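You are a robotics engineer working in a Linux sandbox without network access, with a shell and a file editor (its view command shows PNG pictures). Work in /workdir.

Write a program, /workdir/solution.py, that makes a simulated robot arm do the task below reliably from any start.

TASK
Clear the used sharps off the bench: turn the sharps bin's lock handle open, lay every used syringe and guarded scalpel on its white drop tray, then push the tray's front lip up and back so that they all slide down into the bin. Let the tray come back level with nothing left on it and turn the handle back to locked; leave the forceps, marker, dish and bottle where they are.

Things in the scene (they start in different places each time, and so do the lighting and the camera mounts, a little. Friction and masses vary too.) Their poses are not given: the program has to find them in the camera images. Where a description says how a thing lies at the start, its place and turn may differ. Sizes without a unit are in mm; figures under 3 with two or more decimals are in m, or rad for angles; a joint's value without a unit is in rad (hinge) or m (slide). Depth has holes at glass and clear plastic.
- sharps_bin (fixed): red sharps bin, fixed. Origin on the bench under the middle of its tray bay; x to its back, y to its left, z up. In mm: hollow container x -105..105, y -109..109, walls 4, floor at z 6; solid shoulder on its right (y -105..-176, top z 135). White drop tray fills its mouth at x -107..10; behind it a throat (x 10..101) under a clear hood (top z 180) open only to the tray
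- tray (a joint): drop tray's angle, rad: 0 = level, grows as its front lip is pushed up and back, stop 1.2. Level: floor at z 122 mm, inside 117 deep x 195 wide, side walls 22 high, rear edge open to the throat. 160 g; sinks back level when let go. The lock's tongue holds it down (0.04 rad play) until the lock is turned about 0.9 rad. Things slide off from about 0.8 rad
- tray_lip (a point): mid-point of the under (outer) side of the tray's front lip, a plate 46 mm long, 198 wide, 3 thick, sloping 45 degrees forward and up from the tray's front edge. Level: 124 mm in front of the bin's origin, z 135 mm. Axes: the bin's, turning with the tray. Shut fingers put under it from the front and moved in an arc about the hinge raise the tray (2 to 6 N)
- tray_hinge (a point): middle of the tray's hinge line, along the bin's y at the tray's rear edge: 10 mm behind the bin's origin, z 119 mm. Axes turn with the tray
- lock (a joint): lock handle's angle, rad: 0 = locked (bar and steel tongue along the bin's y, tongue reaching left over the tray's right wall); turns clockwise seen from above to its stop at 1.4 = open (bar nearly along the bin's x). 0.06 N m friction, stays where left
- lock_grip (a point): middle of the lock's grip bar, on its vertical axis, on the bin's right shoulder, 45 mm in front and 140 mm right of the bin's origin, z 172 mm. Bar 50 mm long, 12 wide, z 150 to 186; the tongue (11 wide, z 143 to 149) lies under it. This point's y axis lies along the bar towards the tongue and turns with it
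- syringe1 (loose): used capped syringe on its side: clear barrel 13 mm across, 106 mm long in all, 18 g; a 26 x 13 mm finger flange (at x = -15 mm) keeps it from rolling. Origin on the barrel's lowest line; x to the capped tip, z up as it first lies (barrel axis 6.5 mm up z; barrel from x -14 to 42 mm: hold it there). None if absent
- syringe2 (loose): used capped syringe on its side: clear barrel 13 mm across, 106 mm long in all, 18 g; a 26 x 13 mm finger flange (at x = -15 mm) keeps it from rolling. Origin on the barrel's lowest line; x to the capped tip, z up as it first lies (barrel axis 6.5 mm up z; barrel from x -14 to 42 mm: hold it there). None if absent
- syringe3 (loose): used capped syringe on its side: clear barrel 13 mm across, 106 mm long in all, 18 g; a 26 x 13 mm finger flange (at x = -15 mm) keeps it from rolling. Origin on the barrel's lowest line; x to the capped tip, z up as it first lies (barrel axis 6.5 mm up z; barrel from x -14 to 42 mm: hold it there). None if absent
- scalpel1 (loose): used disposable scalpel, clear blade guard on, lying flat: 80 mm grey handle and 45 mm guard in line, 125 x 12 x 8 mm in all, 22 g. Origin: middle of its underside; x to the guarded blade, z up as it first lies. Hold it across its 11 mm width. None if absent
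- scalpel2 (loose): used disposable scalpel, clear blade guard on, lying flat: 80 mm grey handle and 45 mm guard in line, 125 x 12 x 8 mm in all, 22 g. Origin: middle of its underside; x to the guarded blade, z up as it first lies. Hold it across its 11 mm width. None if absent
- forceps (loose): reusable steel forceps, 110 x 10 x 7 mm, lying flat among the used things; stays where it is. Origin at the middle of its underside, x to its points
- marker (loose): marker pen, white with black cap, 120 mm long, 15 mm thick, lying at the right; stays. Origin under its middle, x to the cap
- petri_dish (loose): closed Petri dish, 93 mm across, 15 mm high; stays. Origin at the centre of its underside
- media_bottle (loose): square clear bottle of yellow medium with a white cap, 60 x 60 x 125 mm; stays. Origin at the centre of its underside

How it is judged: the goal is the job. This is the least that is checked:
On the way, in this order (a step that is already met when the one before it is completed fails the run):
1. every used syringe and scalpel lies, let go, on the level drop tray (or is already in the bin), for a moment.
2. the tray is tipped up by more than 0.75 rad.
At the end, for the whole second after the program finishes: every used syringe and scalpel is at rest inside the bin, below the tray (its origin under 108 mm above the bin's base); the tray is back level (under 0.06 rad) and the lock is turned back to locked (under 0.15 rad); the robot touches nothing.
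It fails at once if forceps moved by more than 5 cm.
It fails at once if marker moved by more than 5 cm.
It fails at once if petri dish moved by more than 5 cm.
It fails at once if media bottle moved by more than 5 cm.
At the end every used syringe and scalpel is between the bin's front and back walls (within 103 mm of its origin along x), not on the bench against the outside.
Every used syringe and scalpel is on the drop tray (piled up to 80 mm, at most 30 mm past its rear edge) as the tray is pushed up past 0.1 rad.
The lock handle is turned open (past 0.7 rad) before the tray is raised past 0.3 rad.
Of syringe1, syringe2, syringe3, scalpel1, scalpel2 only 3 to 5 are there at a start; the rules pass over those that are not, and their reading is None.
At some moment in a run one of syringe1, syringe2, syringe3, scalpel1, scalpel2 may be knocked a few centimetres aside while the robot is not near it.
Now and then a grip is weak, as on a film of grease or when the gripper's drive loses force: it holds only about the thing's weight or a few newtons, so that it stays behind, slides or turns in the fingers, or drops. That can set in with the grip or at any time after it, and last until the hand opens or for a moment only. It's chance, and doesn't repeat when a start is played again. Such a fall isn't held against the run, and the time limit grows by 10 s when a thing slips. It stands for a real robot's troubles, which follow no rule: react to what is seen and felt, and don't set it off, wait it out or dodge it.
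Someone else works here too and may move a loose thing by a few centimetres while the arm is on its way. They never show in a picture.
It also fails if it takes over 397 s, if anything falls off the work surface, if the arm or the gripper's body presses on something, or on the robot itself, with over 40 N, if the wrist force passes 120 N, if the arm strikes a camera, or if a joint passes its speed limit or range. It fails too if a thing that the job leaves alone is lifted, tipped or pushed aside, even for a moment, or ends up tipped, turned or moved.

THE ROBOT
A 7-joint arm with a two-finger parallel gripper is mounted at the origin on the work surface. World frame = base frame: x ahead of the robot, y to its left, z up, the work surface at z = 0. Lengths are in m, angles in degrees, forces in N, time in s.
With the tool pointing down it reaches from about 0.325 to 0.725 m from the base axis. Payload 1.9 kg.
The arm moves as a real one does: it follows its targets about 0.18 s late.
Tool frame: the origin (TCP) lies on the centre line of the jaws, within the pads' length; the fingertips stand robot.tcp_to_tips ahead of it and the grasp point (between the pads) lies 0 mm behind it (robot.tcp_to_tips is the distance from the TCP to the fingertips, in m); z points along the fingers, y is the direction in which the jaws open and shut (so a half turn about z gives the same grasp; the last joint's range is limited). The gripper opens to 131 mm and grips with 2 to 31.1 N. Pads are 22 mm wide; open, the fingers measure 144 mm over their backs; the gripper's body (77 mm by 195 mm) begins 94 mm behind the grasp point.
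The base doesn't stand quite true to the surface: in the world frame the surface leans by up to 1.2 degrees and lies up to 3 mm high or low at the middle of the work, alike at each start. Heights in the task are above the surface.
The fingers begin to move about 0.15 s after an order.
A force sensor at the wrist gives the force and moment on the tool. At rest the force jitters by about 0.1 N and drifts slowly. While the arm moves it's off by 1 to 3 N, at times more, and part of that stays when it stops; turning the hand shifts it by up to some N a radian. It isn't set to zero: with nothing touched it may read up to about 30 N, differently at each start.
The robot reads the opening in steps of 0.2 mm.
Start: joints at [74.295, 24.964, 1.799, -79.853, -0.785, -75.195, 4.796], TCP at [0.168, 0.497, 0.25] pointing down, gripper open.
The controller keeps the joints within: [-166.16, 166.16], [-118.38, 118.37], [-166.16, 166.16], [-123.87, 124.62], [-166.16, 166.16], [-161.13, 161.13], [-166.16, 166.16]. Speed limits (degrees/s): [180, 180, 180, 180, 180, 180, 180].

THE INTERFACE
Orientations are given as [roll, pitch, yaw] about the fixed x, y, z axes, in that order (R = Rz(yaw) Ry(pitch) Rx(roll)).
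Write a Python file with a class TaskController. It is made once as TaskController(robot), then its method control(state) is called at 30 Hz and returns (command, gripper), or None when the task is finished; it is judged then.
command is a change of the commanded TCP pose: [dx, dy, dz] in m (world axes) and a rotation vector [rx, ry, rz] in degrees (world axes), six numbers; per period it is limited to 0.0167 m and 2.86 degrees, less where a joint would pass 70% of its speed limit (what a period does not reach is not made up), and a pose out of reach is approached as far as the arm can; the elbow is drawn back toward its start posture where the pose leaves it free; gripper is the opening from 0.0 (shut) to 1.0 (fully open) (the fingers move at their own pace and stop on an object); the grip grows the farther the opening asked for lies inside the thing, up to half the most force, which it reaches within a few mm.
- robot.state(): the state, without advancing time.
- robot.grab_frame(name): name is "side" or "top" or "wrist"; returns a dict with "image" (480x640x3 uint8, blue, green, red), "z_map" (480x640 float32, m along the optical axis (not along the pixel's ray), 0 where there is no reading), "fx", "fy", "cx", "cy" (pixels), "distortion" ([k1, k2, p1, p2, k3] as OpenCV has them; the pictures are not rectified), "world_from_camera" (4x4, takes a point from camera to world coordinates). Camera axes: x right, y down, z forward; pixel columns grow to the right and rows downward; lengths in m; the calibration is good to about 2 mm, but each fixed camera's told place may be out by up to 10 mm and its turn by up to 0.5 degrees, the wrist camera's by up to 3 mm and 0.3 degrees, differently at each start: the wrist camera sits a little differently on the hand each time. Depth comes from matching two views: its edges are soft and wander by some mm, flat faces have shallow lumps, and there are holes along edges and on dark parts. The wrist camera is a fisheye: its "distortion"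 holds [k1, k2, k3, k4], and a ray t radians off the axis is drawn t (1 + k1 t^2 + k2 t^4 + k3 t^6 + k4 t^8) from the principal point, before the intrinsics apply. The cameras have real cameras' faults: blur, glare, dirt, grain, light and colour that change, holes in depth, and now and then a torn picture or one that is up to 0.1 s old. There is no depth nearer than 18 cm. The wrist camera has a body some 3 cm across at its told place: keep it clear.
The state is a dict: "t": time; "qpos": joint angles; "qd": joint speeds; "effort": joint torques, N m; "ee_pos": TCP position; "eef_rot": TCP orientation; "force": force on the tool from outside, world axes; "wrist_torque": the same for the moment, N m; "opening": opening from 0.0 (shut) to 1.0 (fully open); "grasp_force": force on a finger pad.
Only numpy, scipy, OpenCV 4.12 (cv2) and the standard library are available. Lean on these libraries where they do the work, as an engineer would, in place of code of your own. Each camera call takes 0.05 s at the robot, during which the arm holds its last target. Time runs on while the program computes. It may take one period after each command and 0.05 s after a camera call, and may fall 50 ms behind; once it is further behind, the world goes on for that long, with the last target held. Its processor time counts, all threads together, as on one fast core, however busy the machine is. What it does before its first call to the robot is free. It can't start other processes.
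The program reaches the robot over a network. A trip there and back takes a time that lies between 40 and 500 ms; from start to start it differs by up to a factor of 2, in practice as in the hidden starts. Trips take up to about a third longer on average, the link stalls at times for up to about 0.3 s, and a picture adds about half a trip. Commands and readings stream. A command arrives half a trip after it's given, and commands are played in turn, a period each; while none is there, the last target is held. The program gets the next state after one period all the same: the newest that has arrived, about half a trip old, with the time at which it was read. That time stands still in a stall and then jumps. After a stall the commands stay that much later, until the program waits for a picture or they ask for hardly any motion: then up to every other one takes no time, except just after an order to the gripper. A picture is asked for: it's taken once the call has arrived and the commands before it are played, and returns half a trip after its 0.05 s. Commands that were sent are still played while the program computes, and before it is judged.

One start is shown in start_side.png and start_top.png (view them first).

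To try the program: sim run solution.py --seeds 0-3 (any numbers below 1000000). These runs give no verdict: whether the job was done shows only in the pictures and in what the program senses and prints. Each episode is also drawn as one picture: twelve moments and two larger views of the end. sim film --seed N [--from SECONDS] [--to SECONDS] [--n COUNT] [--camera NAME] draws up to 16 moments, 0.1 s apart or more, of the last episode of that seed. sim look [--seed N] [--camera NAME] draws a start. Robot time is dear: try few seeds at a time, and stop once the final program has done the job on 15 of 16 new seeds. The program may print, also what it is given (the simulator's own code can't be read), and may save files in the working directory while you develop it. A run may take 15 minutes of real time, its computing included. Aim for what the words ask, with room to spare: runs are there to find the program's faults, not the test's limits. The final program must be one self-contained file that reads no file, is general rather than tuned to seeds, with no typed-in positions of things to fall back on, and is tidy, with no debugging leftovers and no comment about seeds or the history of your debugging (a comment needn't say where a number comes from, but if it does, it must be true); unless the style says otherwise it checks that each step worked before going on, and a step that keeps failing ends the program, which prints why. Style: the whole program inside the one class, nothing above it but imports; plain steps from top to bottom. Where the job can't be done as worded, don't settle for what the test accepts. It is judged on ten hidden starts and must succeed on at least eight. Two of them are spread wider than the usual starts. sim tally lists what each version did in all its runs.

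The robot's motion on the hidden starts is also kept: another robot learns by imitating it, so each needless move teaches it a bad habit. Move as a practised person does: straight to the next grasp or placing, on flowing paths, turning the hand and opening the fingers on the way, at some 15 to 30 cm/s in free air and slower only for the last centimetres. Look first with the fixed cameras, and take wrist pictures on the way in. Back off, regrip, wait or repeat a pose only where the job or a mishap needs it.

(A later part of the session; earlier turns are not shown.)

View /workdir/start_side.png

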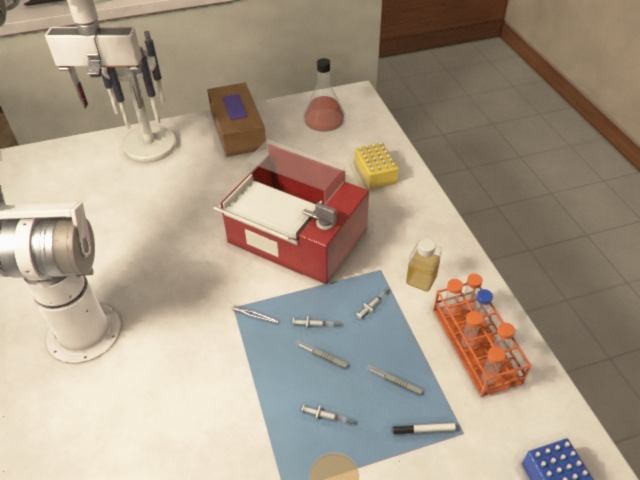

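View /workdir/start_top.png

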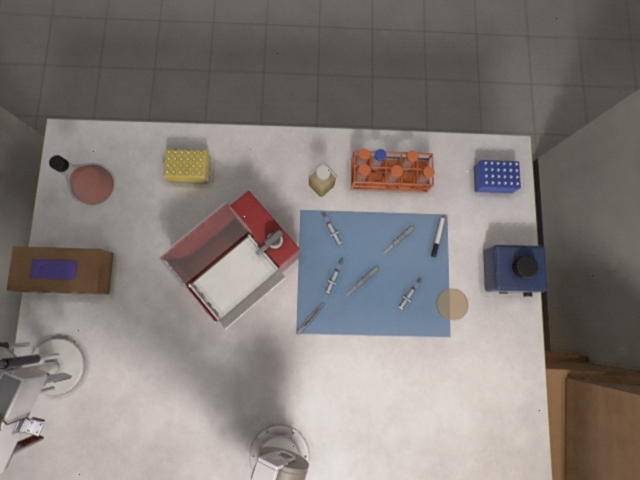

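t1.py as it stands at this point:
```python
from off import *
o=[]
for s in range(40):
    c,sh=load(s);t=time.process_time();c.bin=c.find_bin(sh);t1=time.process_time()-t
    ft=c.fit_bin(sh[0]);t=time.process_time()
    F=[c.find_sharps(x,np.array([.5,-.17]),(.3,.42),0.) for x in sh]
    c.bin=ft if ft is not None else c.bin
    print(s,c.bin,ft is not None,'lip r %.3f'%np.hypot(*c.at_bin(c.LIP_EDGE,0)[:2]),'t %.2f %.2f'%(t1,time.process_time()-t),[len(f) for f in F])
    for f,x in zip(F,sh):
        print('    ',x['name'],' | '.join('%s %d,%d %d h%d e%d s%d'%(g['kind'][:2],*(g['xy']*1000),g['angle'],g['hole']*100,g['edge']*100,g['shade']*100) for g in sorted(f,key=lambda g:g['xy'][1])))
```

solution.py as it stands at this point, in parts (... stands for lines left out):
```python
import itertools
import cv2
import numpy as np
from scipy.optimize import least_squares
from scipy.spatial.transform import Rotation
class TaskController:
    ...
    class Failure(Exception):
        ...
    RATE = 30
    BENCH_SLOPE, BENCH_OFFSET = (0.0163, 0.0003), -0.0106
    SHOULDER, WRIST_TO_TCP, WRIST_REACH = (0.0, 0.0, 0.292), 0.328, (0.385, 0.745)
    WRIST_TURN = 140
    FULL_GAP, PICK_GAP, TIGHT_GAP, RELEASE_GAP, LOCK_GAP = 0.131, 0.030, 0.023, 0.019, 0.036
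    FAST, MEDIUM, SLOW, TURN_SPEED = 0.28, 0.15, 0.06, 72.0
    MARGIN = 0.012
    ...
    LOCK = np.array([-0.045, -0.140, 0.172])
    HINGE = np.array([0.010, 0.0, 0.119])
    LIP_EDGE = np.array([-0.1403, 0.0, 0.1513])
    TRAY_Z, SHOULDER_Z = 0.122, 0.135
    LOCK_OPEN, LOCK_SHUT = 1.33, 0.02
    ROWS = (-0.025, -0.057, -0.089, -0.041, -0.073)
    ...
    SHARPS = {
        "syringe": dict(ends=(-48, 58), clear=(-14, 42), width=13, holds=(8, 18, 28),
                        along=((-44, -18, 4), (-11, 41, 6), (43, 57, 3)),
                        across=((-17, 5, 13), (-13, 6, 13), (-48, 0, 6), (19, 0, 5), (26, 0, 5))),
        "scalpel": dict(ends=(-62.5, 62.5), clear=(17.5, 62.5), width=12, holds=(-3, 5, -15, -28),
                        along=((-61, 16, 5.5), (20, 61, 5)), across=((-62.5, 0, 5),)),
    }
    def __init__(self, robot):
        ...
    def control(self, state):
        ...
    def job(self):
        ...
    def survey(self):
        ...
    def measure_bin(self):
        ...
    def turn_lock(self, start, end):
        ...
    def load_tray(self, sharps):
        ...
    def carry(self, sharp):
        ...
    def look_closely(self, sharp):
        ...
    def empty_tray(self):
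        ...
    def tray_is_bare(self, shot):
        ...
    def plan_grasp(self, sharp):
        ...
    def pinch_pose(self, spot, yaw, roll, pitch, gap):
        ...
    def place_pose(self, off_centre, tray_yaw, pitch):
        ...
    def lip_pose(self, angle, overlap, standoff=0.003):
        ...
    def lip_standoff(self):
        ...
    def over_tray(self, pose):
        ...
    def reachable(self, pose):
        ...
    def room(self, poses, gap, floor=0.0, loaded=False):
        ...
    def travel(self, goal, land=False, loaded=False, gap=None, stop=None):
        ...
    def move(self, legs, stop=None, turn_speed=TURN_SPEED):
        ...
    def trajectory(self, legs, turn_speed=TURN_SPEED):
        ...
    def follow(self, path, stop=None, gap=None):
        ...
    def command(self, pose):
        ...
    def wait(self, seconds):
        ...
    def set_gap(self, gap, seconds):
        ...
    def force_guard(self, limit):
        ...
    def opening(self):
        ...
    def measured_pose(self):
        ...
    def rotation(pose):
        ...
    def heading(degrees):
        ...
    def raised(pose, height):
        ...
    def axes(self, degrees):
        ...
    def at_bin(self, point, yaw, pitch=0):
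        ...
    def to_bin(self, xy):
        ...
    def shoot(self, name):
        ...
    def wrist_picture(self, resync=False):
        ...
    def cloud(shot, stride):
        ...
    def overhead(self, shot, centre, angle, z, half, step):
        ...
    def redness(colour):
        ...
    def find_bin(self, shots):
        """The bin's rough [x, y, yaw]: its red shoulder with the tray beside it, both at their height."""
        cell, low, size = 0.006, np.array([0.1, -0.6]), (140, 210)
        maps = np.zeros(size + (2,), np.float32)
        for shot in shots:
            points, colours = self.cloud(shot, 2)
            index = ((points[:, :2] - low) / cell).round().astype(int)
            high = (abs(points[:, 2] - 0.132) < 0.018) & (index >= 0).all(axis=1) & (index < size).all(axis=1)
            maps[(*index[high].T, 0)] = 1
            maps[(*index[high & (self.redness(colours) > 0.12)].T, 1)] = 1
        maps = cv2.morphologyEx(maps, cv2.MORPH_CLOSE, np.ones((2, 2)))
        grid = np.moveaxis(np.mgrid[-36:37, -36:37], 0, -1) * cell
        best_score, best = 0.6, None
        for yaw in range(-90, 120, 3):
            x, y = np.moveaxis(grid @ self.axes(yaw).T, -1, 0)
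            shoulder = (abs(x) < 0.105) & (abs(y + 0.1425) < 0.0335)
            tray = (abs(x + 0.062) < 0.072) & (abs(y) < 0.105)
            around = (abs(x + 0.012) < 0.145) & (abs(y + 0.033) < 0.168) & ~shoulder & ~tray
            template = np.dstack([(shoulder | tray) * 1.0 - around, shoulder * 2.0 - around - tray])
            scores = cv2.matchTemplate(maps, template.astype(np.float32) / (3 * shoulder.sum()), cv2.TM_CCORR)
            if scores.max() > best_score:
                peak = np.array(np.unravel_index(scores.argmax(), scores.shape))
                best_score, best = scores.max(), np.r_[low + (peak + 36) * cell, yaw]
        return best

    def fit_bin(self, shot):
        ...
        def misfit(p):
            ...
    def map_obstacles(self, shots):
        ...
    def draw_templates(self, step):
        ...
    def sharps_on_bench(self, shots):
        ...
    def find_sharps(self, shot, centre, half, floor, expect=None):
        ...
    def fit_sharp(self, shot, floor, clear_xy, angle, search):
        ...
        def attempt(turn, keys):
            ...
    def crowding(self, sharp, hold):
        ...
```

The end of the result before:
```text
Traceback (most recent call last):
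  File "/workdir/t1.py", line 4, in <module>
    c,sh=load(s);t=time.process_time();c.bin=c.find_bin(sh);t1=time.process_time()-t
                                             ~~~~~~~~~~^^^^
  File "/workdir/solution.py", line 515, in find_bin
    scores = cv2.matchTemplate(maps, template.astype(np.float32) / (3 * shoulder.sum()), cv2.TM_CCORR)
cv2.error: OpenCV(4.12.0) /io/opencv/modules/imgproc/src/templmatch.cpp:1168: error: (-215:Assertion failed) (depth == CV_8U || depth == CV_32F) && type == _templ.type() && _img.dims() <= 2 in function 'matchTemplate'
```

```bash
cd /workdir; sed -i 's|template.astype(np.float32) / (3 \* shoulder.sum())|np.float32(template / (3 * shoulder.sum()))|' solution.py; OMP_NUM_THREADS=1 python3 t1.py
```

```text
0 [ 0.5634  0.1829 23.8714] True lip r 0.453 t 0.15 0.77 [7, 7]
     top sy 490,-370 91 h49 e26 s97 | sy 490,-324 270 h76 e44 s107 | sc 490,-288 270 h65 e22 s112 | sc 506,-192 160 h48 e49 s105 | sc 493,-188 160 h81 e57 s106 | sc 661,-128 338 h77 e58 s93 | sc 649,-123 338 h48 e53 s95
     side sy 650,-583 340 h37 e4 s99 | sy 486,-324 269 h86 e52 s108 | sc 486,-318 269 h56 e38 s89 | sc 486,-290 270 h74 e33 s115 | sc 785,-285 89 h38 e42 s118 | sc 484,-194 155 h79 e67 s111 | sc 657,-129 337 h77 e64 s93
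1 [ 0.4841  0.3306 44.2051] True lip r 0.449 t 0.15 1.03 [12, 12]
     top sc 476,-369 340 h77 e43 s102 | sc 495,-274 43 h50 e37 s129 | sc 516,-254 43 h65 e34 s109 | sy 528,-244 42 h81 e43 s118 | sc 376,-195 283 h77 e46 s106 | sc 508,-130 20 h56 e31 s103 | sy 634,-130 266 h74 e49 s113 | sy 518,-126 20 h80 e46 s116 | sy 530,-122 200 h51 e34 s114 | sc 636,-116 265 h58 e28 s107 | sc 284,31 227 h73 e0 s100 | sc 292,66 175 h62 e0 s100
     side sy 662,-590 160 h36 e0 s100 | sc 483,-377 337 h86 e59 s105 | sc 512,-277 43 h64 e27 s118 | sy 538,-252 43 h86 e53 s120 | sc 385,-204 282 h82 e64 s112 | sc 492,-147 21 h53 e31 s123 | sc 522,-144 30 h54 e31 s103 | sy 643,-138 264 h84 e47 s118 | sy 528,-135 19 h81 e43 s115 | sc 645,-130 264 h58 e37 s103 | sc 647,-102 264 h70 e35 s127 | sc 805,-42 254 h39 e27 s79
2 [ 0.4842  0.3065 24.9653] True lip r 0.434 t 0.15 1.03 [12, 12]
     top sy 424,-388 218 h78 e50 s112 | sc 430,-384 220 h47 e34 s95 | sc 452,-365 220 h57 e35 s118 | sc 765,-319 78 h34 e46 s101 | sc 400,-245 38 h64 e29 s113 | sy 429,-223 38 h82 e51 s110 | sc 614,-180 352 h80 e54 s107 | sc 453,-86 182 h65 e29 s110 | sy 437,-85 181 h77 e53 s115 | sc 481,-85 181 h51 e34 s127 | sc 843,-35 186 h47 e26 s76 | sc 602,-18 91 h81 e53 s85
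     side sy 619,-586 342 h34 e3 s111 | sy 423,-386 221 h86 e49 s107 | sc 428,-381 220 h53 e29 s93 | sc 450,-361 221 h70 e30 s117 | sc 420,-225 38 h62 e26 s91 | sy 428,-218 37 h87 e53 s104 | sy 439,-210 217 h55 e32 s105 | sc 612,-182 358 h79 e70 s125 | sy 435,-83 181 h84 e25 s94 | sc 471,-78 187 h62 e14 s89 | sc 600,-13 91 h85 e54 s118 | sc 809,4 244 h38 e29 s68
3 [ 0.531   0.3019 35.8731] True lip r 0.472 t 0.15 1.02 [12, 12]
     top sc 424,-311 11 h74 e51 s104 | sc 436,-308 12 h48 e42 s103 | sy 507,-254 190 h76 e49 s111 | sc 525,-250 191 h68 e34 s108 | sc 553,-245 191 h46 e36 s126 | sc 366,-229 210 h78 e48 s94 | sc 513,-107 173 h60 e22 s104 | sy 501,-105 172 h81 e45 s111 | sy 488,-103 348 h53 e32 s113 | sy 605,-45 324 h82 e32 s110 | sc 601,-39 320 h49 e22 s98 | sc 577,-21 321 h59 e23 s111
     side sy 686,-590 160 h37 e1 s100 | sc 422,-304 10 h84 e66 s119 | sy 494,-248 7 h52 e36 s114 | sy 507,-247 189 h86 e42 s106 | sc 519,-244 191 h62 e19 s101 | sc 366,-224 211 h84 e56 s98 | sc 377,-217 212 h49 e53 s102 | sy 499,-100 172 h81 e35 s107 | sy 486,-98 356 h49 e32 s110 | sc 509,-98 177 h53 e15 s97 | sy 613,-47 141 h47 e24 s95 | sy 603,-39 325 h81 e27 s95
4 [ 0.4762  0.2751 24.2165] True lip r 0.411 t 0.15 0.73 [8, 6]
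     top sc 471,-317 58 h48 e42 s106 | sc 767,-305 87 h23 e58 s109 | sc 477,-305 58 h81 e48 s105 | sc 469,-174 356 h48 e35 s101 | sc 455,-173 357 h81 e43 s103 | sc 674,-35 7 h64 e24 s90 | sy 710,-30 3 h78 e34 s90 | sc 702,-27 0 h54 e30 s82
     side sc 673,-596 167 h34 e0 s100 | sc 480,-313 60 h82 e64 s102 | sc 487,-301 59 h50 e50 s101 | sc 456,-186 1 h79 e50 s102 | sc 694,-44 10 h43 e32 s89 | sy 708,-36 4 h80 e22 s96
5 [ 0.5431  0.2991 29.2997] True lip r 0.480 t 0.15 1.02 [12, 12]
     top sc 535,-369 96 h54 e24 s100 | sy 533,-357 98 h77 e53 s108 | sy 531,-344 277 h55 e32 s111 | sy 335,-336 45 h50 e38 s107 | sy 344,-327 225 h79 e51 s104 | sc 507,-204 324 h79 e42 s99 | sy 641,-121 229 h81 e48 s110 | sc 648,-112 227 h60 e27 s103 | sc 546,-92 270 h81 e29 s99 | sy 489,-17 86 h49 e4 s103 | sc 246,23 260 h58 e0 s100 | sc 409,176 124 h58 e10 s100
     side sy 640,-583 339 h36 e2 s99 | sc 530,-373 98 h65 e33 s101 | sy 529,-359 98 h89 e58 s113 | sy 332,-341 45 h60 e33 s105 | sy 341,-331 226 h87 e53 s102 | sc 349,-323 226 h62 e30 s94 | sc 772,-283 83 h32 e40 s114 | sc 500,-212 328 h81 e57 s104 | sy 635,-124 230 h83 e45 s107 | sc 539,-110 268 h56 e46 s107 | sc 538,-95 269 h82 e50 s111 | sc 658,-95 231 h71 e32 s120
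6 [ 0.5767  0.2535 31.6556] True lip r 0.491 t 0.15 1.04 [12, 12]
     top sc 614,-345 146 h49 e25 s117 | sc 589,-329 145 h65 e22 s101 | sy 576,-321 145 h76 e50 s105 | sy 437,-312 338 h83 e49 s104 | sc 404,-299 337 h64 e27 s107 | sc 335,-241 188 h48 e27 s96 | sc 349,-239 187 h82 e37 s95 | sc 544,-167 130 h49 e33 s103 | sc 533,-156 130 h81 e40 s104 | sy 528,-46 351 h78 e48 s108 | sc 510,-44 351 h66 e34 s108 | sc 482,-41 352 h44 e44 s122
     side sy 731,-590 163 h37 e-2 s107 | sc 588,-326 144 h61 e24 s107 | sy 577,-318 146 h85 e53 s114 | sy 439,-309 335 h87 e52 s109 | sc 430,-304 334 h55 e30 s96 | sc 404,-292 335 h60 e30 s119 | sc 351,-235 189 h83 e49 s93 | sc 536,-153 132 h79 e52 s108 | sy 530,-46 353 h80 e33 s109 | sc 777,-43 59 h34 e37 s87 | sc 520,-41 350 h49 e29 s105 | sc 493,-36 350 h51 e41 s112
7 [ 0.5315  0.1912 28.2773] True lip r 0.427 t 0.15 0.90 [7, 12]
     top sc 443,-387 171 h67 e31 s113 | sy 409,-381 170 h81 e53 s111 | sc 486,-277 168 h66 e31 s105 | sy 622,-274 258 h84 e47 s109 | sy 469,-273 166 h80 e49 s108 | sc 628,-240 258 h67 e27 s109 | sc 469,-118 300 h75 e56 s109
     side sy 613,-585 342 h33 e2 s107 | sc 425,-376 172 h62 e20 s106 | sy 411,-375 171 h90 e43 s111 | sy 400,-373 354 h52 e36 s118 | sc 483,-268 170 h53 e24 s98 | sy 473,-267 168 h84 e42 s110 | sy 625,-266 259 h85 e44 s103 | sy 460,-261 342 h47 e43 s121 | sc 627,-258 259 h56 e29 s91 | sc 632,-230 258 h71 e26 s107 | sc 467,-115 305 h79 e56 s100 | sc 465,-99 297 h47 e49 s102
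8 [ 0.5839  0.1999 40.8394] True lip r 0.490 t 0.16 0.98 [9, 12]
     top sc 352,-349 115 h61 e24 s97 | sc 428,-343 94 h55 e46 s112 | sy 346,-335 115 h78 e45 s100 | sc 427,-333 94 h77 e51 s114 | sc 490,-153 287 h73 e56 s113 | sc 838,-61 178 h42 e32 s80 | sc 469,-19 41 h63 e20 s88 | sy 481,-12 43 h81 e29 s91 | sy 488,-3 223 h50 e16 s91
     side sy 687,-589 161 h36 e0 s100 | sc 351,-349 116 h68 e34 s97 | sc 428,-337 96 h85 e60 s103 | sy 345,-336 117 h86 e62 s107 | sy 340,-326 297 h54 e37 s114 | sc 426,-323 95 h51 e47 s102 | sc 489,-159 285 h83 e51 s103 | sc 485,-145 285 h53 e47 s102 | sc 777,-74 64 h34 e34 s77 | sc 452,-39 42 h60 e14 s93 | sy 482,-14 42 h86 e28 s90 | sy 514,16 224 h54 e22 s84
9 [ 0.5403  0.2633 40.9303] True lip r 0.467 t 0.15 1.04 [12, 12]
     top sc 269,-380 261 h63 e0 s100 | sy 318,-371 144 h61 e0 s102 | sc 640,-304 49 h75 e48 s106 | sy 371,-232 344 h76 e41 s111 | sc 357,-228 344 h55 e18 s104 | sy 581,-222 202 h78 e48 s114 | sc 613,-209 203 h66 e34 s115 | sc 415,-177 342 h78 e52 s107 | sc 530,-61 168 h65 e29 s105 | sy 517,-59 165 h83 e47 s111 | sy 506,-57 347 h51 e34 s111 | sc 450,0 54 h45 e-1 s101
     side sy 735,-592 164 h37 e0 s108 | sc 630,-306 48 h83 e68 s104 | sy 356,-237 342 h89 e35 s104 | sc 352,-235 343 h53 e16 s93 | sy 562,-229 26 h50 e33 s120 | sc 323,-226 343 h70 e19 s107 | sy 571,-226 203 h87 e43 s109 | sc 584,-219 205 h67 e27 s103 | sc 402,-187 348 h82 e67 s116 | sc 511,-70 160 h51 e27 s96 | sy 503,-63 168 h83 e35 s112 | sy 490,-59 342 h52 e31 s104
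10 [ 0.4968  0.2681 25.973 ] True lip r 0.424 t 0.15 1.04 [12, 12]
     top sc 336,-399 53 h57 e30 s118 | sc 353,-375 50 h55 e29 s101 | sy 359,-367 48 h81 e40 s114 | sc 620,-327 120 h49 e31 s121 | sc 606,-301 120 h62 e27 s103 | sy 597,-289 122 h75 e50 s108 | sy 405,-268 312 h82 e44 s110 | sc 394,-257 314 h62 e28 s104 | sc 375,-235 311 h48 e31 s121 | sc 428,-110 232 h79 e53 s117 | sc 583,-66 18 h81 e49 s96 | sc 598,-60 18 h46 e42 s94
     side sy 737,-592 162 h36 e0 s108 | sc 331,-387 50 h56 e26 s115 | sc 351,-364 50 h65 e22 s103 | sy 359,-354 48 h86 e43 s108 | sc 616,-307 121 h60 e32 s122 | sc 600,-282 120 h56 e28 s100 | sy 596,-273 121 h87 e53 s116 | sy 401,-254 312 h88 e41 s107 | sc 378,-226 310 h69 e26 s109 | sc 425,-97 234 h86 e49 s107 | sc 434,-86 234 h51 e43 s106 | sc 583,-58 24 h80 e54 s92
11 [ 0.5691  0.2212 24.0241] True lip r 0.471 t 0.15 0.94 [12, 9]
     top sy 537,-310 264 h79 e46 s109 | sc 539,-300 264 h53 e25 s101 | sc 541,-272 264 h56 e28 s112 | sc 292,-258 121 h62 e0 s100 | sy 301,-257 135 h51 e0 s100 | sy 362,-251 102 h77 e26 s102 | sc 391,-246 297 h70 e1 s100 | sc 424,-197 80 h53 e16 s101 | sc 426,-189 81 h63 e18 s102 | sc 436,-168 90 h39 e7 s101 | sc 683,-146 89 h54 e34 s108 | sc 740,88 221 h32 e7 s100
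     side sy 691,-592 162 h38 e1 s100 | sy 543,-316 263 h88 e46 s110 | sc 543,-300 263 h67 e28 s107 | sc 547,-272 264 h58 e31 s129 | sc 369,-270 102 h69 e29 s108 | sy 366,-255 102 h88 e58 s116 | sy 364,-246 280 h50 e30 s120 | sc 424,-196 73 h51 e54 s105 | sc 428,-182 73 h86 e62 s103
12 [ 0.5155  0.1856 26.8795] True lip r 0.409 t 0.15 0.99 [12, 11]
     top sy 340,-312 214 h81 e49 s109 | sc 768,-309 269 h18 e44 s113 | sc 351,-304 215 h60 e31 s101 | sc 609,-300 118 h51 e29 s119 | sc 594,-274 118 h61 e26 s100 | sy 588,-263 119 h76 e50 s106 | sc 661,-225 146 h82 e48 s114 | sc 474,-223 134 h48 e40 s106 | sc 650,-218 146 h50 e40 s107 | sc 465,-213 135 h79 e46 s107 | sc 582,-100 74 h64 e24 s106 | sy 587,-85 73 h80 e44 s111
     side sy 692,-590 160 h36 e0 s99 | sy 329,-314 35 h58 e38 s110 | sy 340,-304 216 h87 e59 s108 | sc 348,-299 217 h60 e33 s95 | sc 604,-281 120 h65 e27 s113 | sy 586,-251 120 h87 e49 s109 | sc 659,-217 148 h81 e53 s108 | sc 460,-210 131 h80 e49 s106 | sc 573,-108 74 h62 e31 s116 | sc 580,-80 74 h54 e33 s88 | sy 583,-71 74 h87 e47 s102
13 [ 0.4979  0.3265 28.9452] True lip r 0.456 t 0.15 1.03 [12, 12]
     top sy 414,-423 347 h78 e51 s114 | sc 407,-422 348 h47 e35 s99 | sc 378,-415 349 h64 e28 s117 | sc 652,-230 68 h59 e29 s101 | sy 657,-219 68 h76 e52 s109 | sc 582,-216 224 h78 e53 s107 | sy 408,-191 126 h54 e28 s108 | sc 670,-184 250 h45 e36 s119 | sy 401,-180 306 h80 e44 s108 | sc 395,-171 307 h54 e25 s99 | sc 536,-21 29 h47 e42 s91 | sc 547,-15 30 h83 e47 s94
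     side sy 691,-587 161 h37 e0 s100 | sy 425,-430 167 h50 e37 s112 | sy 414,-426 348 h89 e46 s114 | sc 405,-424 348 h55 e22 s101 | sc 780,-279 83 h32 e43 s112 | sc 571,-229 226 h57 e53 s115 | sc 654,-228 69 h62 e42 s93 | sc 581,-219 226 h84 e63 s132 | sy 659,-217 69 h84 e61 s108 | sy 411,-195 124 h58 e22 s91 | sy 401,-181 306 h86 e33 s90 | sc 550,-22 37 h80 e58 s104
14 [ 0.5826  0.2146 43.0349] True lip r 0.495 t 0.15 0.87 [9, 9]
     top sy 369,-356 331 h81 e47 s110 | sc 357,-349 332 h63 e22 s102 | sc 332,-336 331 h49 e24 s117 | sc 522,-208 154 h51 e40 s105 | sc 511,-202 154 h78 e46 s106 | sc 497,-195 154 h49 e37 s102 | sc 531,-100 302 h79 e53 s107 | sc 525,-88 301 h50 e45 s105 | sc 770,46 221 h58 e0 s100
     side sy 642,-584 341 h36 e2 s100 | sy 377,-369 148 h52 e34 s113 | sy 367,-364 331 h88 e50 s108 | sc 355,-357 332 h64 e19 s103 | sc 783,-279 265 h15 e26 s110 | sc 509,-209 155 h79 e58 s104 | sc 750,-146 10 h13 e18 s81 | sc 537,-119 300 h49 e44 s101 | sc 530,-107 300 h82 e53 s102
15 [ 0.6476  0.1325 24.6213] True lip r 0.525 t 0.15 0.86 [9, 8]
     top sc 535,-334 89 h47 e24 s115 | sc 537,-305 89 h68 e18 s103 | sy 536,-288 90 h79 e40 s103 | sc 649,-164 85 h49 e49 s112 | sc 650,-151 85 h76 e56 s115 | sc 523,-107 17 h45 e51 s113 | sc 537,-103 17 h79 e63 s118 | sc 544,3 180 h61 e20 s92 | sy 500,6 359 h76 e27 s93
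     side sy 721,-592 162 h36 e-1 s110 | sc 529,-297 87 h70 e26 s105 | sy 529,-281 88 h86 e52 s108 | sc 642,-162 84 h48 e52 s104 | sc 643,-147 84 h85 e58 s103 | sc 531,-101 16 h81 e54 s110 | sc 478,5 5 h59 e9 s99 | sy 494,10 359 h75 e22 s103
16 [ 0.459   0.3101 30.5455] True lip r 0.414 t 0.16 1.00 [11, 11]
     top sc 459,-437 60 h50 e27 s118 | sc 474,-410 58 h66 e23 s99 | sy 482,-398 58 h82 e45 s103 | sy 624,-302 215 h80 e46 s107 | sc 344,-301 357 h45 e46 s110 | sc 315,-299 359 h47 e45 s112 | sc 628,-299 216 h47 e28 s93 | sc 330,-297 353 h78 e53 s116 | sc 651,-281 216 h67 e25 s107 | sy 547,-85 220 h83 e50 s108 | sc 559,-75 219 h63 e29 s104
     side sc 668,-593 181 h19 e0 s101 | sc 471,-433 58 h69 e28 s111 | sy 489,-402 58 h86 e52 s106 | sc 348,-308 356 h46 e40 s106 | sy 629,-306 216 h87 e50 s105 | sc 334,-305 354 h81 e52 s113 | sc 640,-299 217 h67 e28 s99 | sc 663,-280 218 h59 e28 s124 | sy 552,-89 222 h85 e45 s109 | sc 562,-80 221 h68 e32 s105 | sc 583,-60 223 h55 e36 s131
17 [ 0.5924  0.1366 32.1862] True lip r 0.478 t 0.15 1.01 [10, 12]
     top sc 610,-285 58 h62 e27 s106 | sy 616,-275 58 h79 e49 s116 | sy 623,-264 237 h49 e33 s116 | sc 437,-229 243 h46 e34 s100 | sy 526,-224 274 h78 e50 s111 | sc 526,-218 274 h50 e32 s95 | sc 444,-216 242 h79 e44 s100 | sc 523,-190 274 h63 e31 s114 | sc 462,-38 276 h45 e36 s99 | sc 461,-24 276 h82 e48 s99
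     side sy 610,-581 342 h31 e3 s110 | sc 599,-307 59 h64 e29 s117 | sc 614,-281 58 h56 e32 s95 | sy 618,-275 58 h85 e59 s113 | sc 777,-245 99 h30 e25 s99 | sy 526,-226 275 h86 e51 s109 | sc 443,-221 242 h80 e66 s121 | sc 525,-216 275 h61 e33 s94 | sc 523,-188 275 h70 e30 s122 | sc 771,-68 58 h36 e31 s102 | sc 459,-28 276 h80 e52 s110 | sc 458,-16 277 h56 e45 s100
18 [ 0.6048  0.2716 24.5763] True lip r 0.523 t 0.15 1.01 [12, 11]
     top sc 719,-399 298 h50 e0 s100 | sc 740,-372 260 h60 e20 s100 | sc 206,-343 4 h51 e0 s100 | sc 245,-329 335 h40 e0 s100 | sc 619,-308 304 h79 e44 s103 | sc 498,-247 112 h78 e44 s103 | sy 233,-209 86 h66 e0 s99 | sc 534,-165 91 h65 e29 s110 | sc 656,-128 118 h65 e25 s107 | sy 534,-127 91 h82 e47 s106 | sy 648,-113 121 h73 e49 s109 | sc 692,-34 133 h62 e3 s99
     side sy 613,-586 339 h31 e3 s112 | sc 624,-313 304 h47 e42 s103 | sc 617,-302 303 h81 e53 s106 | sc 495,-238 114 h85 e55 s110 | sc 489,-227 114 h50 e46 s107 | sc 826,-140 180 h20 e18 s92 | sc 664,-137 120 h56 e37 s126 | sc 528,-131 91 h70 e30 s108 | sy 528,-115 93 h87 e55 s119 | sc 648,-111 118 h51 e35 s106 | sy 644,-103 120 h85 e59 s121
19 [ 0.4986  0.2636 24.4756] True lip r 0.424 t 0.15 0.99 [11, 12]
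     top sc 488,-444 156 h44 e25 s110 | sc 460,-431 158 h61 e19 s98 | sy 447,-425 157 h79 e41 s100 | sc 621,-334 89 h48 e38 s107 | sc 468,-321 11 h61 e25 s101 | sc 621,-319 89 h77 e45 s108 | sy 482,-318 11 h81 e45 s105 | sy 493,-315 192 h52 e35 s106 | sy 405,-270 198 h75 e48 s106 | sc 440,-259 200 h60 e34 s110 | sc 528,-177 284 h77 e46 s106
     side sc 455,-432 160 h67 e29 s108 | sy 441,-427 160 h89 e55 s115 | sc 462,-323 11 h66 e28 s109 | sc 614,-321 88 h85 e58 s104 | sy 478,-319 11 h86 e56 s116 | sy 487,-318 189 h50 e35 s121 | sy 401,-272 200 h86 e54 s115 | sc 415,-267 200 h66 e30 s109 | sc 444,-257 200 h51 e33 s134 | sc 526,-195 282 h52 e42 s99 | sc 523,-181 283 h84 e54 s100 | sc 519,-167 282 h51 e48 s99
20 [ 0.5418  0.1963 35.0001] True lip r 0.442 t 0.15 0.68 [7, 5]
     top sy 233,-578 275 h74 e0 s100 | sc 568,-378 339 h79 e48 s103 | sc 422,-294 6 h79 e51 s107 | sc 436,-293 6 h47 e43 s103 | sy 524,-206 321 h78 e54 s110 | sc 518,-201 321 h54 e34 s95 | sc 495,-183 320 h61 e34 s114
     side sy 644,-581 341 h36 e4 s102 | sc 563,-381 336 h85 e56 s105 | sc 419,-296 4 h77 e59 s105 | sy 518,-209 320 h84 e54 s118 | sc 507,-199 320 h67 e29 s113
21 [ 0.5108  0.2966 24.5504] True lip r 0.451 t 0.15 0.83 [7, 10]
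     top sc 320,-314 38 h80 e57 s101 | sy 479,-313 319 h81 e47 s114 | sc 473,-307 320 h55 e31 s99 | sc 450,-288 320 h57 e31 s115 | sc 543,-246 53 h59 e25 s101 | sy 549,-237 54 h79 e50 s110 | sy 556,-226 234 h49 e33 s110
     side sy 675,-590 160 h37 e1 s99 | sc 642,-584 350 h27 e-2 s100 | sy 483,-325 140 h54 e30 s109 | sc 316,-321 39 h84 e59 s107 | sy 473,-316 319 h85 e39 s108 | sc 328,-312 39 h50 e46 s105 | sc 465,-308 319 h59 e19 s103 | sc 525,-269 54 h64 e33 s120 | sc 543,-246 53 h56 e32 s96 | sy 547,-240 53 h86 e53 s114
22 [ 0.5231  0.2911 37.1035] True lip r 0.460 t 0.15 0.96 [10, 12]
     top sc 442,-334 1 h75 e27 s103 | sc 626,-318 113 h52 e29 s122 | sc 609,-292 104 h59 e17 s102 | sy 610,-279 113 h78 e50 s113 | sy 495,-116 307 h82 e43 s110 | sc 474,-88 308 h65 e24 s110 | sc 528,-19 299 h51 e36 s100 | sc 520,-7 299 h82 e42 s107 | sc 514,5 300 h48 e35 s107 | sc 751,92 161 h43 e0 s100
     side sy 737,-589 162 h38 e-8 s109 | sc 448,-338 0 h85 e64 s116 | sc 436,-338 0 h51 e58 s113 | sc 621,-289 114 h62 e21 s95 | sy 615,-278 115 h85 e38 s106 | sy 610,-266 296 h53 e28 s104 | sy 501,-117 306 h84 e41 s104 | sc 497,-111 306 h50 e23 s91 | sc 481,-86 305 h63 e22 s111 | sc 769,-37 61 h37 e33 s91 | sc 526,-10 301 h76 e60 s103 | sc 519,0 300 h47 e58 s98
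23 [ 0.4693  0.2813 26.577 ] True lip r 0.407 t 0.15 0.79 [7, 9]
     top sc 434,-446 38 h80 e39 s105 | sy 539,-377 329 h81 e51 s107 | sc 528,-370 331 h56 e24 s99 | sc 502,-357 332 h51 e25 s114 | sc 638,-233 11 h53 e22 s108 | sy 673,-226 190 h75 e33 s101 | sc 689,-224 189 h62 e16 s100
     side sy 611,-587 342 h33 e0 s106 | sc 430,-445 35 h85 e62 s113 | sc 440,-437 35 h53 e52 s108 | sy 543,-381 153 h48 e41 s113 | sy 532,-375 329 h86 e48 s110 | sc 524,-370 330 h54 e25 s100 | sy 650,-226 14 h60 e31 s111 | sy 665,-223 193 h88 e48 s111 | sc 672,-222 192 h50 e30 s101
24 [ 0.5636  0.2706 35.5323] True lip r 0.488 t 0.15 1.03 [12, 12]
     top sc 547,-376 65 h66 e25 s109 | sc 417,-370 176 h45 e51 s108 | sc 403,-369 175 h80 e59 s111 | sy 556,-361 65 h79 e53 s111 | sc 649,-307 119 h48 e29 s122 | sc 633,-282 117 h61 e23 s104 | sy 627,-270 117 h80 e47 s108 | sc 437,-131 166 h59 e32 s121 | sc 408,-123 168 h54 e29 s102 | sy 399,-121 166 h80 e53 s114 | sc 450,-10 73 h79 e41 s102 | sc 453,3 70 h45 e29 s97
     side sy 640,-586 343 h37 e2 s99 | sc 630,-462 164 h44 e71 s48 | sc 550,-385 64 h68 e36 s98 | sc 401,-382 177 h83 e63 s128 | sy 557,-370 63 h86 e55 s107 | sy 561,-362 244 h53 e37 s112 | sc 632,-292 118 h63 e23 s95 | sy 626,-280 120 h83 e49 s105 | sy 621,-269 294 h53 e30 s108 | sc 431,-147 162 h55 e25 s82 | sy 399,-136 162 h79 e33 s93 | sc 450,-22 73 h83 e65 s115
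25 [ 0.6135  0.1059 32.3583] True lip r 0.496 t 0.15 0.71 [5, 8]
     top sc 333,-387 77 h54 e38 s120 | sy 341,-348 265 h80 e53 s117 | sc 343,-336 264 h60 e29 s106 | sc 466,-273 109 h77 e45 s106 | sc 647,-212 345 h75 e35 s108
     side sy 638,-583 340 h37 e0 s100 | sc 334,-387 83 h75 e33 s109 | sy 340,-342 262 h87 e48 s109 | sc 341,-336 263 h51 e29 s92 | sc 783,-298 268 h28 e22 s93 | sc 470,-282 109 h47 e57 s106 | sc 465,-269 109 h84 e61 s104 | sc 645,-211 342 h79 e50 s99
26 [ 0.5275  0.2886 38.735 ] True lip r 0.464 t 0.15 1.01 [12, 12]
     top sc 439,-381 185 h47 e37 s101 | sc 453,-380 185 h77 e45 s102 | sy 446,-260 286 h78 e48 s108 | sc 444,-255 286 h47 e30 s93 | sc 654,-254 74 h62 e32 s97 | sy 658,-241 73 h80 e59 s104 | sc 549,-233 122 h67 e23 s107 | sc 436,-227 288 h66 e27 s108 | sy 540,-218 122 h77 e49 s109 | sc 666,-204 260 h51 e30 s115 | sc 474,-82 243 h45 e39 s104 | sc 481,-69 242 h75 e52 s107
     side sy 662,-593 160 h37 e0 s100 | sc 459,-379 189 h87 e57 s101 | sc 773,-281 84 h30 e46 s107 | sy 451,-258 286 h87 e45 s107 | sc 446,-243 286 h72 e27 s103 | sy 664,-235 75 h88 e59 s104 | sc 552,-226 123 h67 e24 s105 | sc 439,-215 286 h53 e30 s120 | sy 543,-214 123 h86 e49 s111 | sc 677,-191 254 h71 e30 s106 | sc 485,-68 244 h83 e45 s101 | sc 489,-58 245 h57 e40 s101
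27 [ 0.6199  0.1916 30.9126] True lip r 0.514 t 0.14 0.95 [10, 12]
     top sc 418,-465 60 h56 e21 s118 | sc 433,-440 59 h53 e19 s100 | sy 438,-429 57 h82 e41 s110 | sc 560,-233 159 h49 e29 s123 | sc 533,-222 160 h65 e27 s101 | sy 519,-217 161 h79 e47 s108 | sc 471,-74 279 h78 e56 s113 | sc 468,-60 279 h46 e45 s114 | sc 565,-60 307 h82 e57 s111 | sy 736,-57 292 h50 e20 s72
     side sy 689,-586 161 h36 e3 s105 | sy 678,-581 342 h37 e-6 s104 | sc 405,-469 59 h53 e50 s128 | sc 420,-443 57 h66 e40 s104 | sy 427,-431 56 h85 e57 s116 | sc 546,-231 163 h62 e25 s116 | sc 516,-228 154 h48 e26 s90 | sy 509,-220 162 h90 e40 s104 | sc 465,-94 278 h52 e44 s102 | sc 464,-78 278 h79 e58 s106 | sc 462,-66 277 h59 e49 s105 | sc 557,-65 305 h81 e56 s104
28 [ 0.5331  0.3524 23.8462] True lip r 0.501 t 0.15 0.94 [10, 12]
     top sc 377,-347 104 h57 e29 s123 | sc 371,-318 106 h62 e25 s105 | sy 367,-305 106 h78 e49 s111 | sc 523,-281 130 h64 e29 s112 | sc 631,-268 358 h75 e48 s110 | sc 617,-267 359 h44 e43 s105 | sy 499,-253 129 h80 e47 s107 | sc 581,-146 75 h68 e28 s112 | sc 589,-116 75 h45 e27 s92 | sy 589,-113 74 h77 e49 s111
     side sy 705,-593 161 h38 e0 s107 | sc 371,-314 106 h63 e25 s98 | sy 367,-303 106 h87 e43 s109 | sy 366,-292 281 h50 e36 s115 | sc 524,-282 129 h64 e25 s111 | sc 646,-271 355 h47 e39 s104 | sc 634,-271 356 h81 e50 s105 | sc 506,-259 129 h52 e23 s95 | sy 501,-253 129 h86 e44 s109 | sc 583,-153 74 h50 e30 s124 | sc 591,-124 75 h65 e30 s100 | sy 594,-111 74 h87 e46 s111
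29 [ 0.5542  0.3246 28.8983] True lip r 0.502 t 0.15 0.79 [7, 9]
     top sy 501,-317 304 h81 e51 s114 | sc 483,-289 305 h65 e28 s117 | sy 628,-255 329 h77 e52 s117 | sc 624,-252 328 h48 e27 s96 | sc 599,-237 328 h63 e30 s117 | sy 412,-169 319 h78 e52 s116 | sc 385,-147 319 h67 e30 s118
     side sy 693,-590 160 h37 e1 s100 | sy 504,-328 129 h49 e32 s110 | sy 497,-319 303 h88 e42 s105 | sc 491,-308 301 h62 e25 s98 | sy 624,-259 326 h84 e18 s101 | sc 613,-258 334 h48 e16 s93 | sc 588,-243 334 h57 e17 s95 | sy 406,-171 316 h83 e39 s103 | sc 396,-159 316 h66 e21 s104
30 [ 0.5337  0.1745 36.8984] True lip r 0.431 t 0.15 0.90 [9, 11]
     top sc 552,-360 30 h56 e29 s100 | sy 563,-353 29 h76 e46 s107 | sy 573,-348 206 h47 e34 s108 | sc 549,-256 160 h54 e27 s98 | sy 539,-252 161 h79 e48 s106 | sy 527,-247 338 h51 e32 s109 | sc 669,-220 300 h74 e42 s94 | sc 570,-96 336 h49 e50 s110 | sc 559,-90 336 h76 e61 s114
     side sy 729,-576 339 h34 e-12 s105 | sc 561,-354 28 h67 e28 s104 | sy 573,-347 28 h89 e56 s112 | sy 583,-342 207 h52 e33 s115 | sc 559,-250 162 h61 e27 s105 | sy 549,-248 162 h88 e51 s113 | sy 537,-243 342 h57 e36 s119 | sc 679,-216 298 h80 e58 s89 | sy 799,-112 110 h43 e20 s81 | sc 568,-85 334 h76 e52 s110 | sc 808,-33 244 h40 e27 s73
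31 [ 0.5163  0.2418 33.7459] True lip r 0.432 t 0.14 0.99 [12, 12]
     top sc 385,-367 29 h79 e46 s105 | sc 773,-299 89 h22 e47 s101 | sy 543,-280 316 h79 e48 s110 | sc 539,-276 316 h53 e29 s94 | sc 518,-256 318 h65 e26 s109 | sc 684,-222 281 h77 e43 s103 | sc 579,-125 103 h63 e31 s119 | sc 573,-96 102 h50 e24 s91 | sy 572,-91 103 h81 e42 s114 | sc 412,-29 3 h53 e41 s105 | sc 439,-28 1 h62 e37 s96 | sy 451,-27 0 h81 e44 s103
     side sy 642,-583 344 h37 e4 s99 | sc 372,-369 27 h84 e55 s102 | sy 532,-278 316 h86 e52 s113 | sc 525,-272 316 h57 e29 s102 | sc 505,-250 314 h60 e28 s122 | sc 670,-223 286 h83 e51 s98 | sc 825,-136 190 h16 e16 s94 | sc 569,-124 103 h57 e31 s120 | sc 561,-96 102 h62 e30 s96 | sy 559,-85 103 h86 e51 s112 | sc 505,-30 175 h56 e12 s96 | sy 440,-25 357 h80 e25 s100
32 [ 0.5326  0.271  30.3111] True lip r 0.458 t 0.15 0.97 [11, 12]
     top sc 625,-398 124 h68 e28 s110 | sc 408,-386 109 h61 e22 s116 | sc 609,-372 122 h48 e30 s94 | sy 606,-368 123 h78 e48 s109 | sc 398,-357 110 h57 e22 s98 | sy 394,-349 108 h80 e47 s110 | sc 626,-198 162 h64 e22 s105 | sy 611,-194 164 h77 e48 s109 | sc 578,-184 344 h45 e26 s119 | sc 553,-63 254 h80 e41 s105 | sc 561,-53 250 h52 e27 s103
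     side sy 727,-581 342 h34 e-12 s103 | sc 626,-405 121 h65 e22 s113 | sc 611,-379 123 h53 e26 s93 | sy 608,-372 124 h86 e51 s113 | sc 399,-366 109 h68 e25 s89 | sy 395,-353 109 h89 e56 s101 | sc 782,-285 83 h32 e53 s116 | sc 628,-204 165 h64 e16 s104 | sy 613,-200 164 h92 e41 s108 | sc 550,-85 255 h56 e41 s107 | sc 553,-73 255 h85 e46 s118 | sc 558,-57 254 h57 e39 s112
33 [ 0.5243  0.2038 28.6425] True lip r 0.424 t 0.15 0.84 [10, 8]
     top sy 460,-291 85 h48 e36 s114 | sy 461,-280 265 h76 e54 s108 | sc 462,-266 265 h59 e27 s102 | sc 261,-115 154 h60 e0 s100 | sc 457,-114 123 h49 e48 s107 | sc 450,-103 123 h82 e55 s110 | sc 440,-89 124 h47 e44 s103 | sy 510,-59 335 h78 e48 s104 | sc 496,-52 334 h65 e25 s104 | sc 470,-40 336 h48 e33 s117
     side sy 661,-592 164 h38 e-1 s100 | sy 460,-288 264 h86 e47 s112 | sc 462,-270 265 h76 e30 s109 | sc 464,-242 265 h54 e31 s132 | sc 448,-112 125 h81 e53 s110 | sy 520,-73 158 h47 e38 s115 | sy 510,-68 336 h76 e41 s112 | sc 499,-63 337 h47 e34 s108
34 [ 0.5112  0.2635 37.9564] True lip r 0.438 t 0.15 0.91 [8, 12]
     top sy 439,-365 218 h77 e46 s112 | sc 466,-343 220 h61 e33 s116 | sc 434,-260 62 h75 e57 s112 | sy 500,-120 6 h55 e35 s112 | sc 413,-119 283 h80 e43 s102 | sy 513,-118 185 h79 e50 s109 | sc 523,-118 187 h58 e30 s101 | sc 408,-104 284 h48 e35 s102
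     side sy 650,-585 344 h38 e4 s100 | sy 450,-358 218 h88 e52 s111 | sc 455,-354 218 h55 e30 s95 | sc 478,-335 219 h70 e31 s119 | sc 445,-253 61 h86 e59 s103 | sc 451,-241 60 h51 e47 s101 | sc 428,-129 282 h53 e38 s101 | sc 425,-115 283 h84 e46 s102 | sy 525,-114 187 h83 e51 s118 | sy 510,-113 5 h52 e34 s121 | sc 535,-112 186 h52 e28 s104 | sc 421,-100 282 h52 e41 s99
35 [ 0.5221  0.23   44.8627] True lip r 0.442 t 0.15 0.88 [8, 12]
     top sc 425,-389 292 h73 e51 s103 | sy 513,-314 305 h81 e49 s110 | sc 507,-305 304 h57 e25 s100 | sc 768,-293 84 h28 e40 s107 | sc 490,-280 303 h52 e29 s116 | sc 585,-261 81 h76 e50 s108 | sy 590,-34 331 h82 e26 s102 | sc 559,-17 334 h62 e20 s98
     side sy 693,-589 161 h38 e0 s99 | sc 428,-395 291 h51 e48 s103 | sc 423,-382 291 h85 e60 s106 | sc 417,-369 292 h51 e52 s106 | sy 511,-306 304 h87 e51 s115 | sc 504,-295 305 h65 e24 s106 | sc 486,-270 305 h52 e28 s133 | sc 584,-255 81 h83 e61 s101 | sc 586,-243 81 h51 e48 s101 | sc 778,-55 60 h35 e35 s96 | sy 588,-29 338 h70 e34 s101 | sc 576,-17 326 h60 e5 s99
36 [ 0.4837  0.307  32.4117] True lip r 0.433 t 0.15 0.98 [11, 12]
     top sc 582,-402 157 h60 e29 s111 | sc 553,-391 158 h51 e31 s92 | sy 548,-389 158 h78 e47 s105 | sc 774,-321 91 h37 e24 s104 | sc 768,-314 272 h19 e27 s101 | sc 438,-293 163 h78 e47 s104 | sc 700,-154 94 h54 e19 s91 | sc 704,-124 108 h54 e18 s96 | sy 698,-115 98 h76 e30 s98 | sc 485,-19 84 h78 e45 s90 | sc 484,-5 76 h49 e40 s95
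     side sy 727,-591 161 h38 e-8 s104 | sc 584,-402 158 h47 e28 s132 | sc 549,-387 160 h56 e26 s90 | sy 543,-385 157 h86 e50 s109 | sc 775,-298 275 h32 e30 s106 | sc 432,-290 165 h80 e61 s110 | sc 692,-125 95 h65 e26 s95 | sy 694,-109 103 h87 e24 s100 | sy 690,-100 274 h37 e25 s79 | sc 775,-59 59 h36 e39 s81 | sc 481,-13 83 h84 e62 s83 | sc 482,-1 84 h52 e50 s89
37 [ 0.5598  0.2382 40.0158] True lip r 0.476 t 0.15 0.92 [11, 10]
     top sc 375,-385 334 h48 e36 s101 | sc 363,-378 331 h77 e42 s104 | sc 412,-299 20 h50 e32 s125 | sc 439,-289 22 h54 e28 s108 | sy 450,-286 19 h76 e51 s113 | sy 641,-278 178 h64 e42 s114 | sy 635,-277 176 h75 e44 s112 | sc 160,-15 357 h29 e0 s100 | sc 380,-8 0 h52 e0 s100 | sc 306,43 260 h31 e0 s100 | sc 265,166 15 h68 e0 s100
     side sy 724,-594 162 h37 e-2 s105 | sc 364,-377 329 h49 e47 s105 | sc 353,-370 329 h83 e59 s112 | sc 432,-286 30 h53 e24 s99 | sy 440,-276 20 h88 e46 s110 | sc 772,-275 83 h22 e45 s114 | sy 452,-272 199 h54 e31 s111 | sy 623,-270 178 h86 e42 s107 | sy 614,-270 0 h50 e29 s120 | sc 639,-268 179 h66 e19 s110
38 [ 0.5125  0.2269 37.5636] True lip r 0.426 t 0.15 0.85 [8, 10]
     top sc 732,-443 325 h39 e1 s100 | sy 379,-325 329 h81 e51 s110 | sc 364,-318 330 h65 e21 s105 | sc 516,-214 260 h50 e46 s106 | sy 628,-206 216 h78 e45 s109 | sc 518,-200 260 h77 e55 s111 | sc 640,-197 216 h61 e26 s104 | sc 522,-186 259 h48 e46 s111
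     side sy 651,-580 341 h37 e0 s100 | sy 388,-334 147 h56 e34 s112 | sy 378,-327 329 h90 e48 s112 | sc 371,-322 328 h54 e24 s95 | sc 516,-218 260 h52 e45 s100 | sy 616,-217 37 h65 e35 s114 | sy 630,-207 217 h87 e46 s114 | sc 518,-202 261 h83 e56 s102 | sc 635,-202 216 h54 e33 s96 | sc 522,-190 259 h54 e49 s104
39 [ 0.5098  0.3075 29.9574] True lip r 0.455 t 0.15 0.79 [7, 9]
     top sc 485,-367 155 h54 e21 s105 | sc 459,-355 156 h64 e20 s100 | sy 446,-349 155 h82 e35 s100 | sy 394,-275 202 h80 e33 s104 | sc 429,-261 203 h63 e21 s105 | sc 592,0 4 h74 e26 s97 | sc 579,0 4 h47 e23 s96
     side sy 728,-593 160 h37 e-1 s108 | sc 682,-581 350 h27 e-3 s108 | sc 489,-369 156 h64 e26 s108 | sc 463,-356 157 h53 e27 s95 | sy 456,-353 155 h88 e50 s107 | sy 406,-279 202 h87 e53 s115 | sc 413,-276 202 h52 e30 s100 | sc 440,-265 203 h67 e31 s120 | sc 604,-8 4 h75 e51 s92
```

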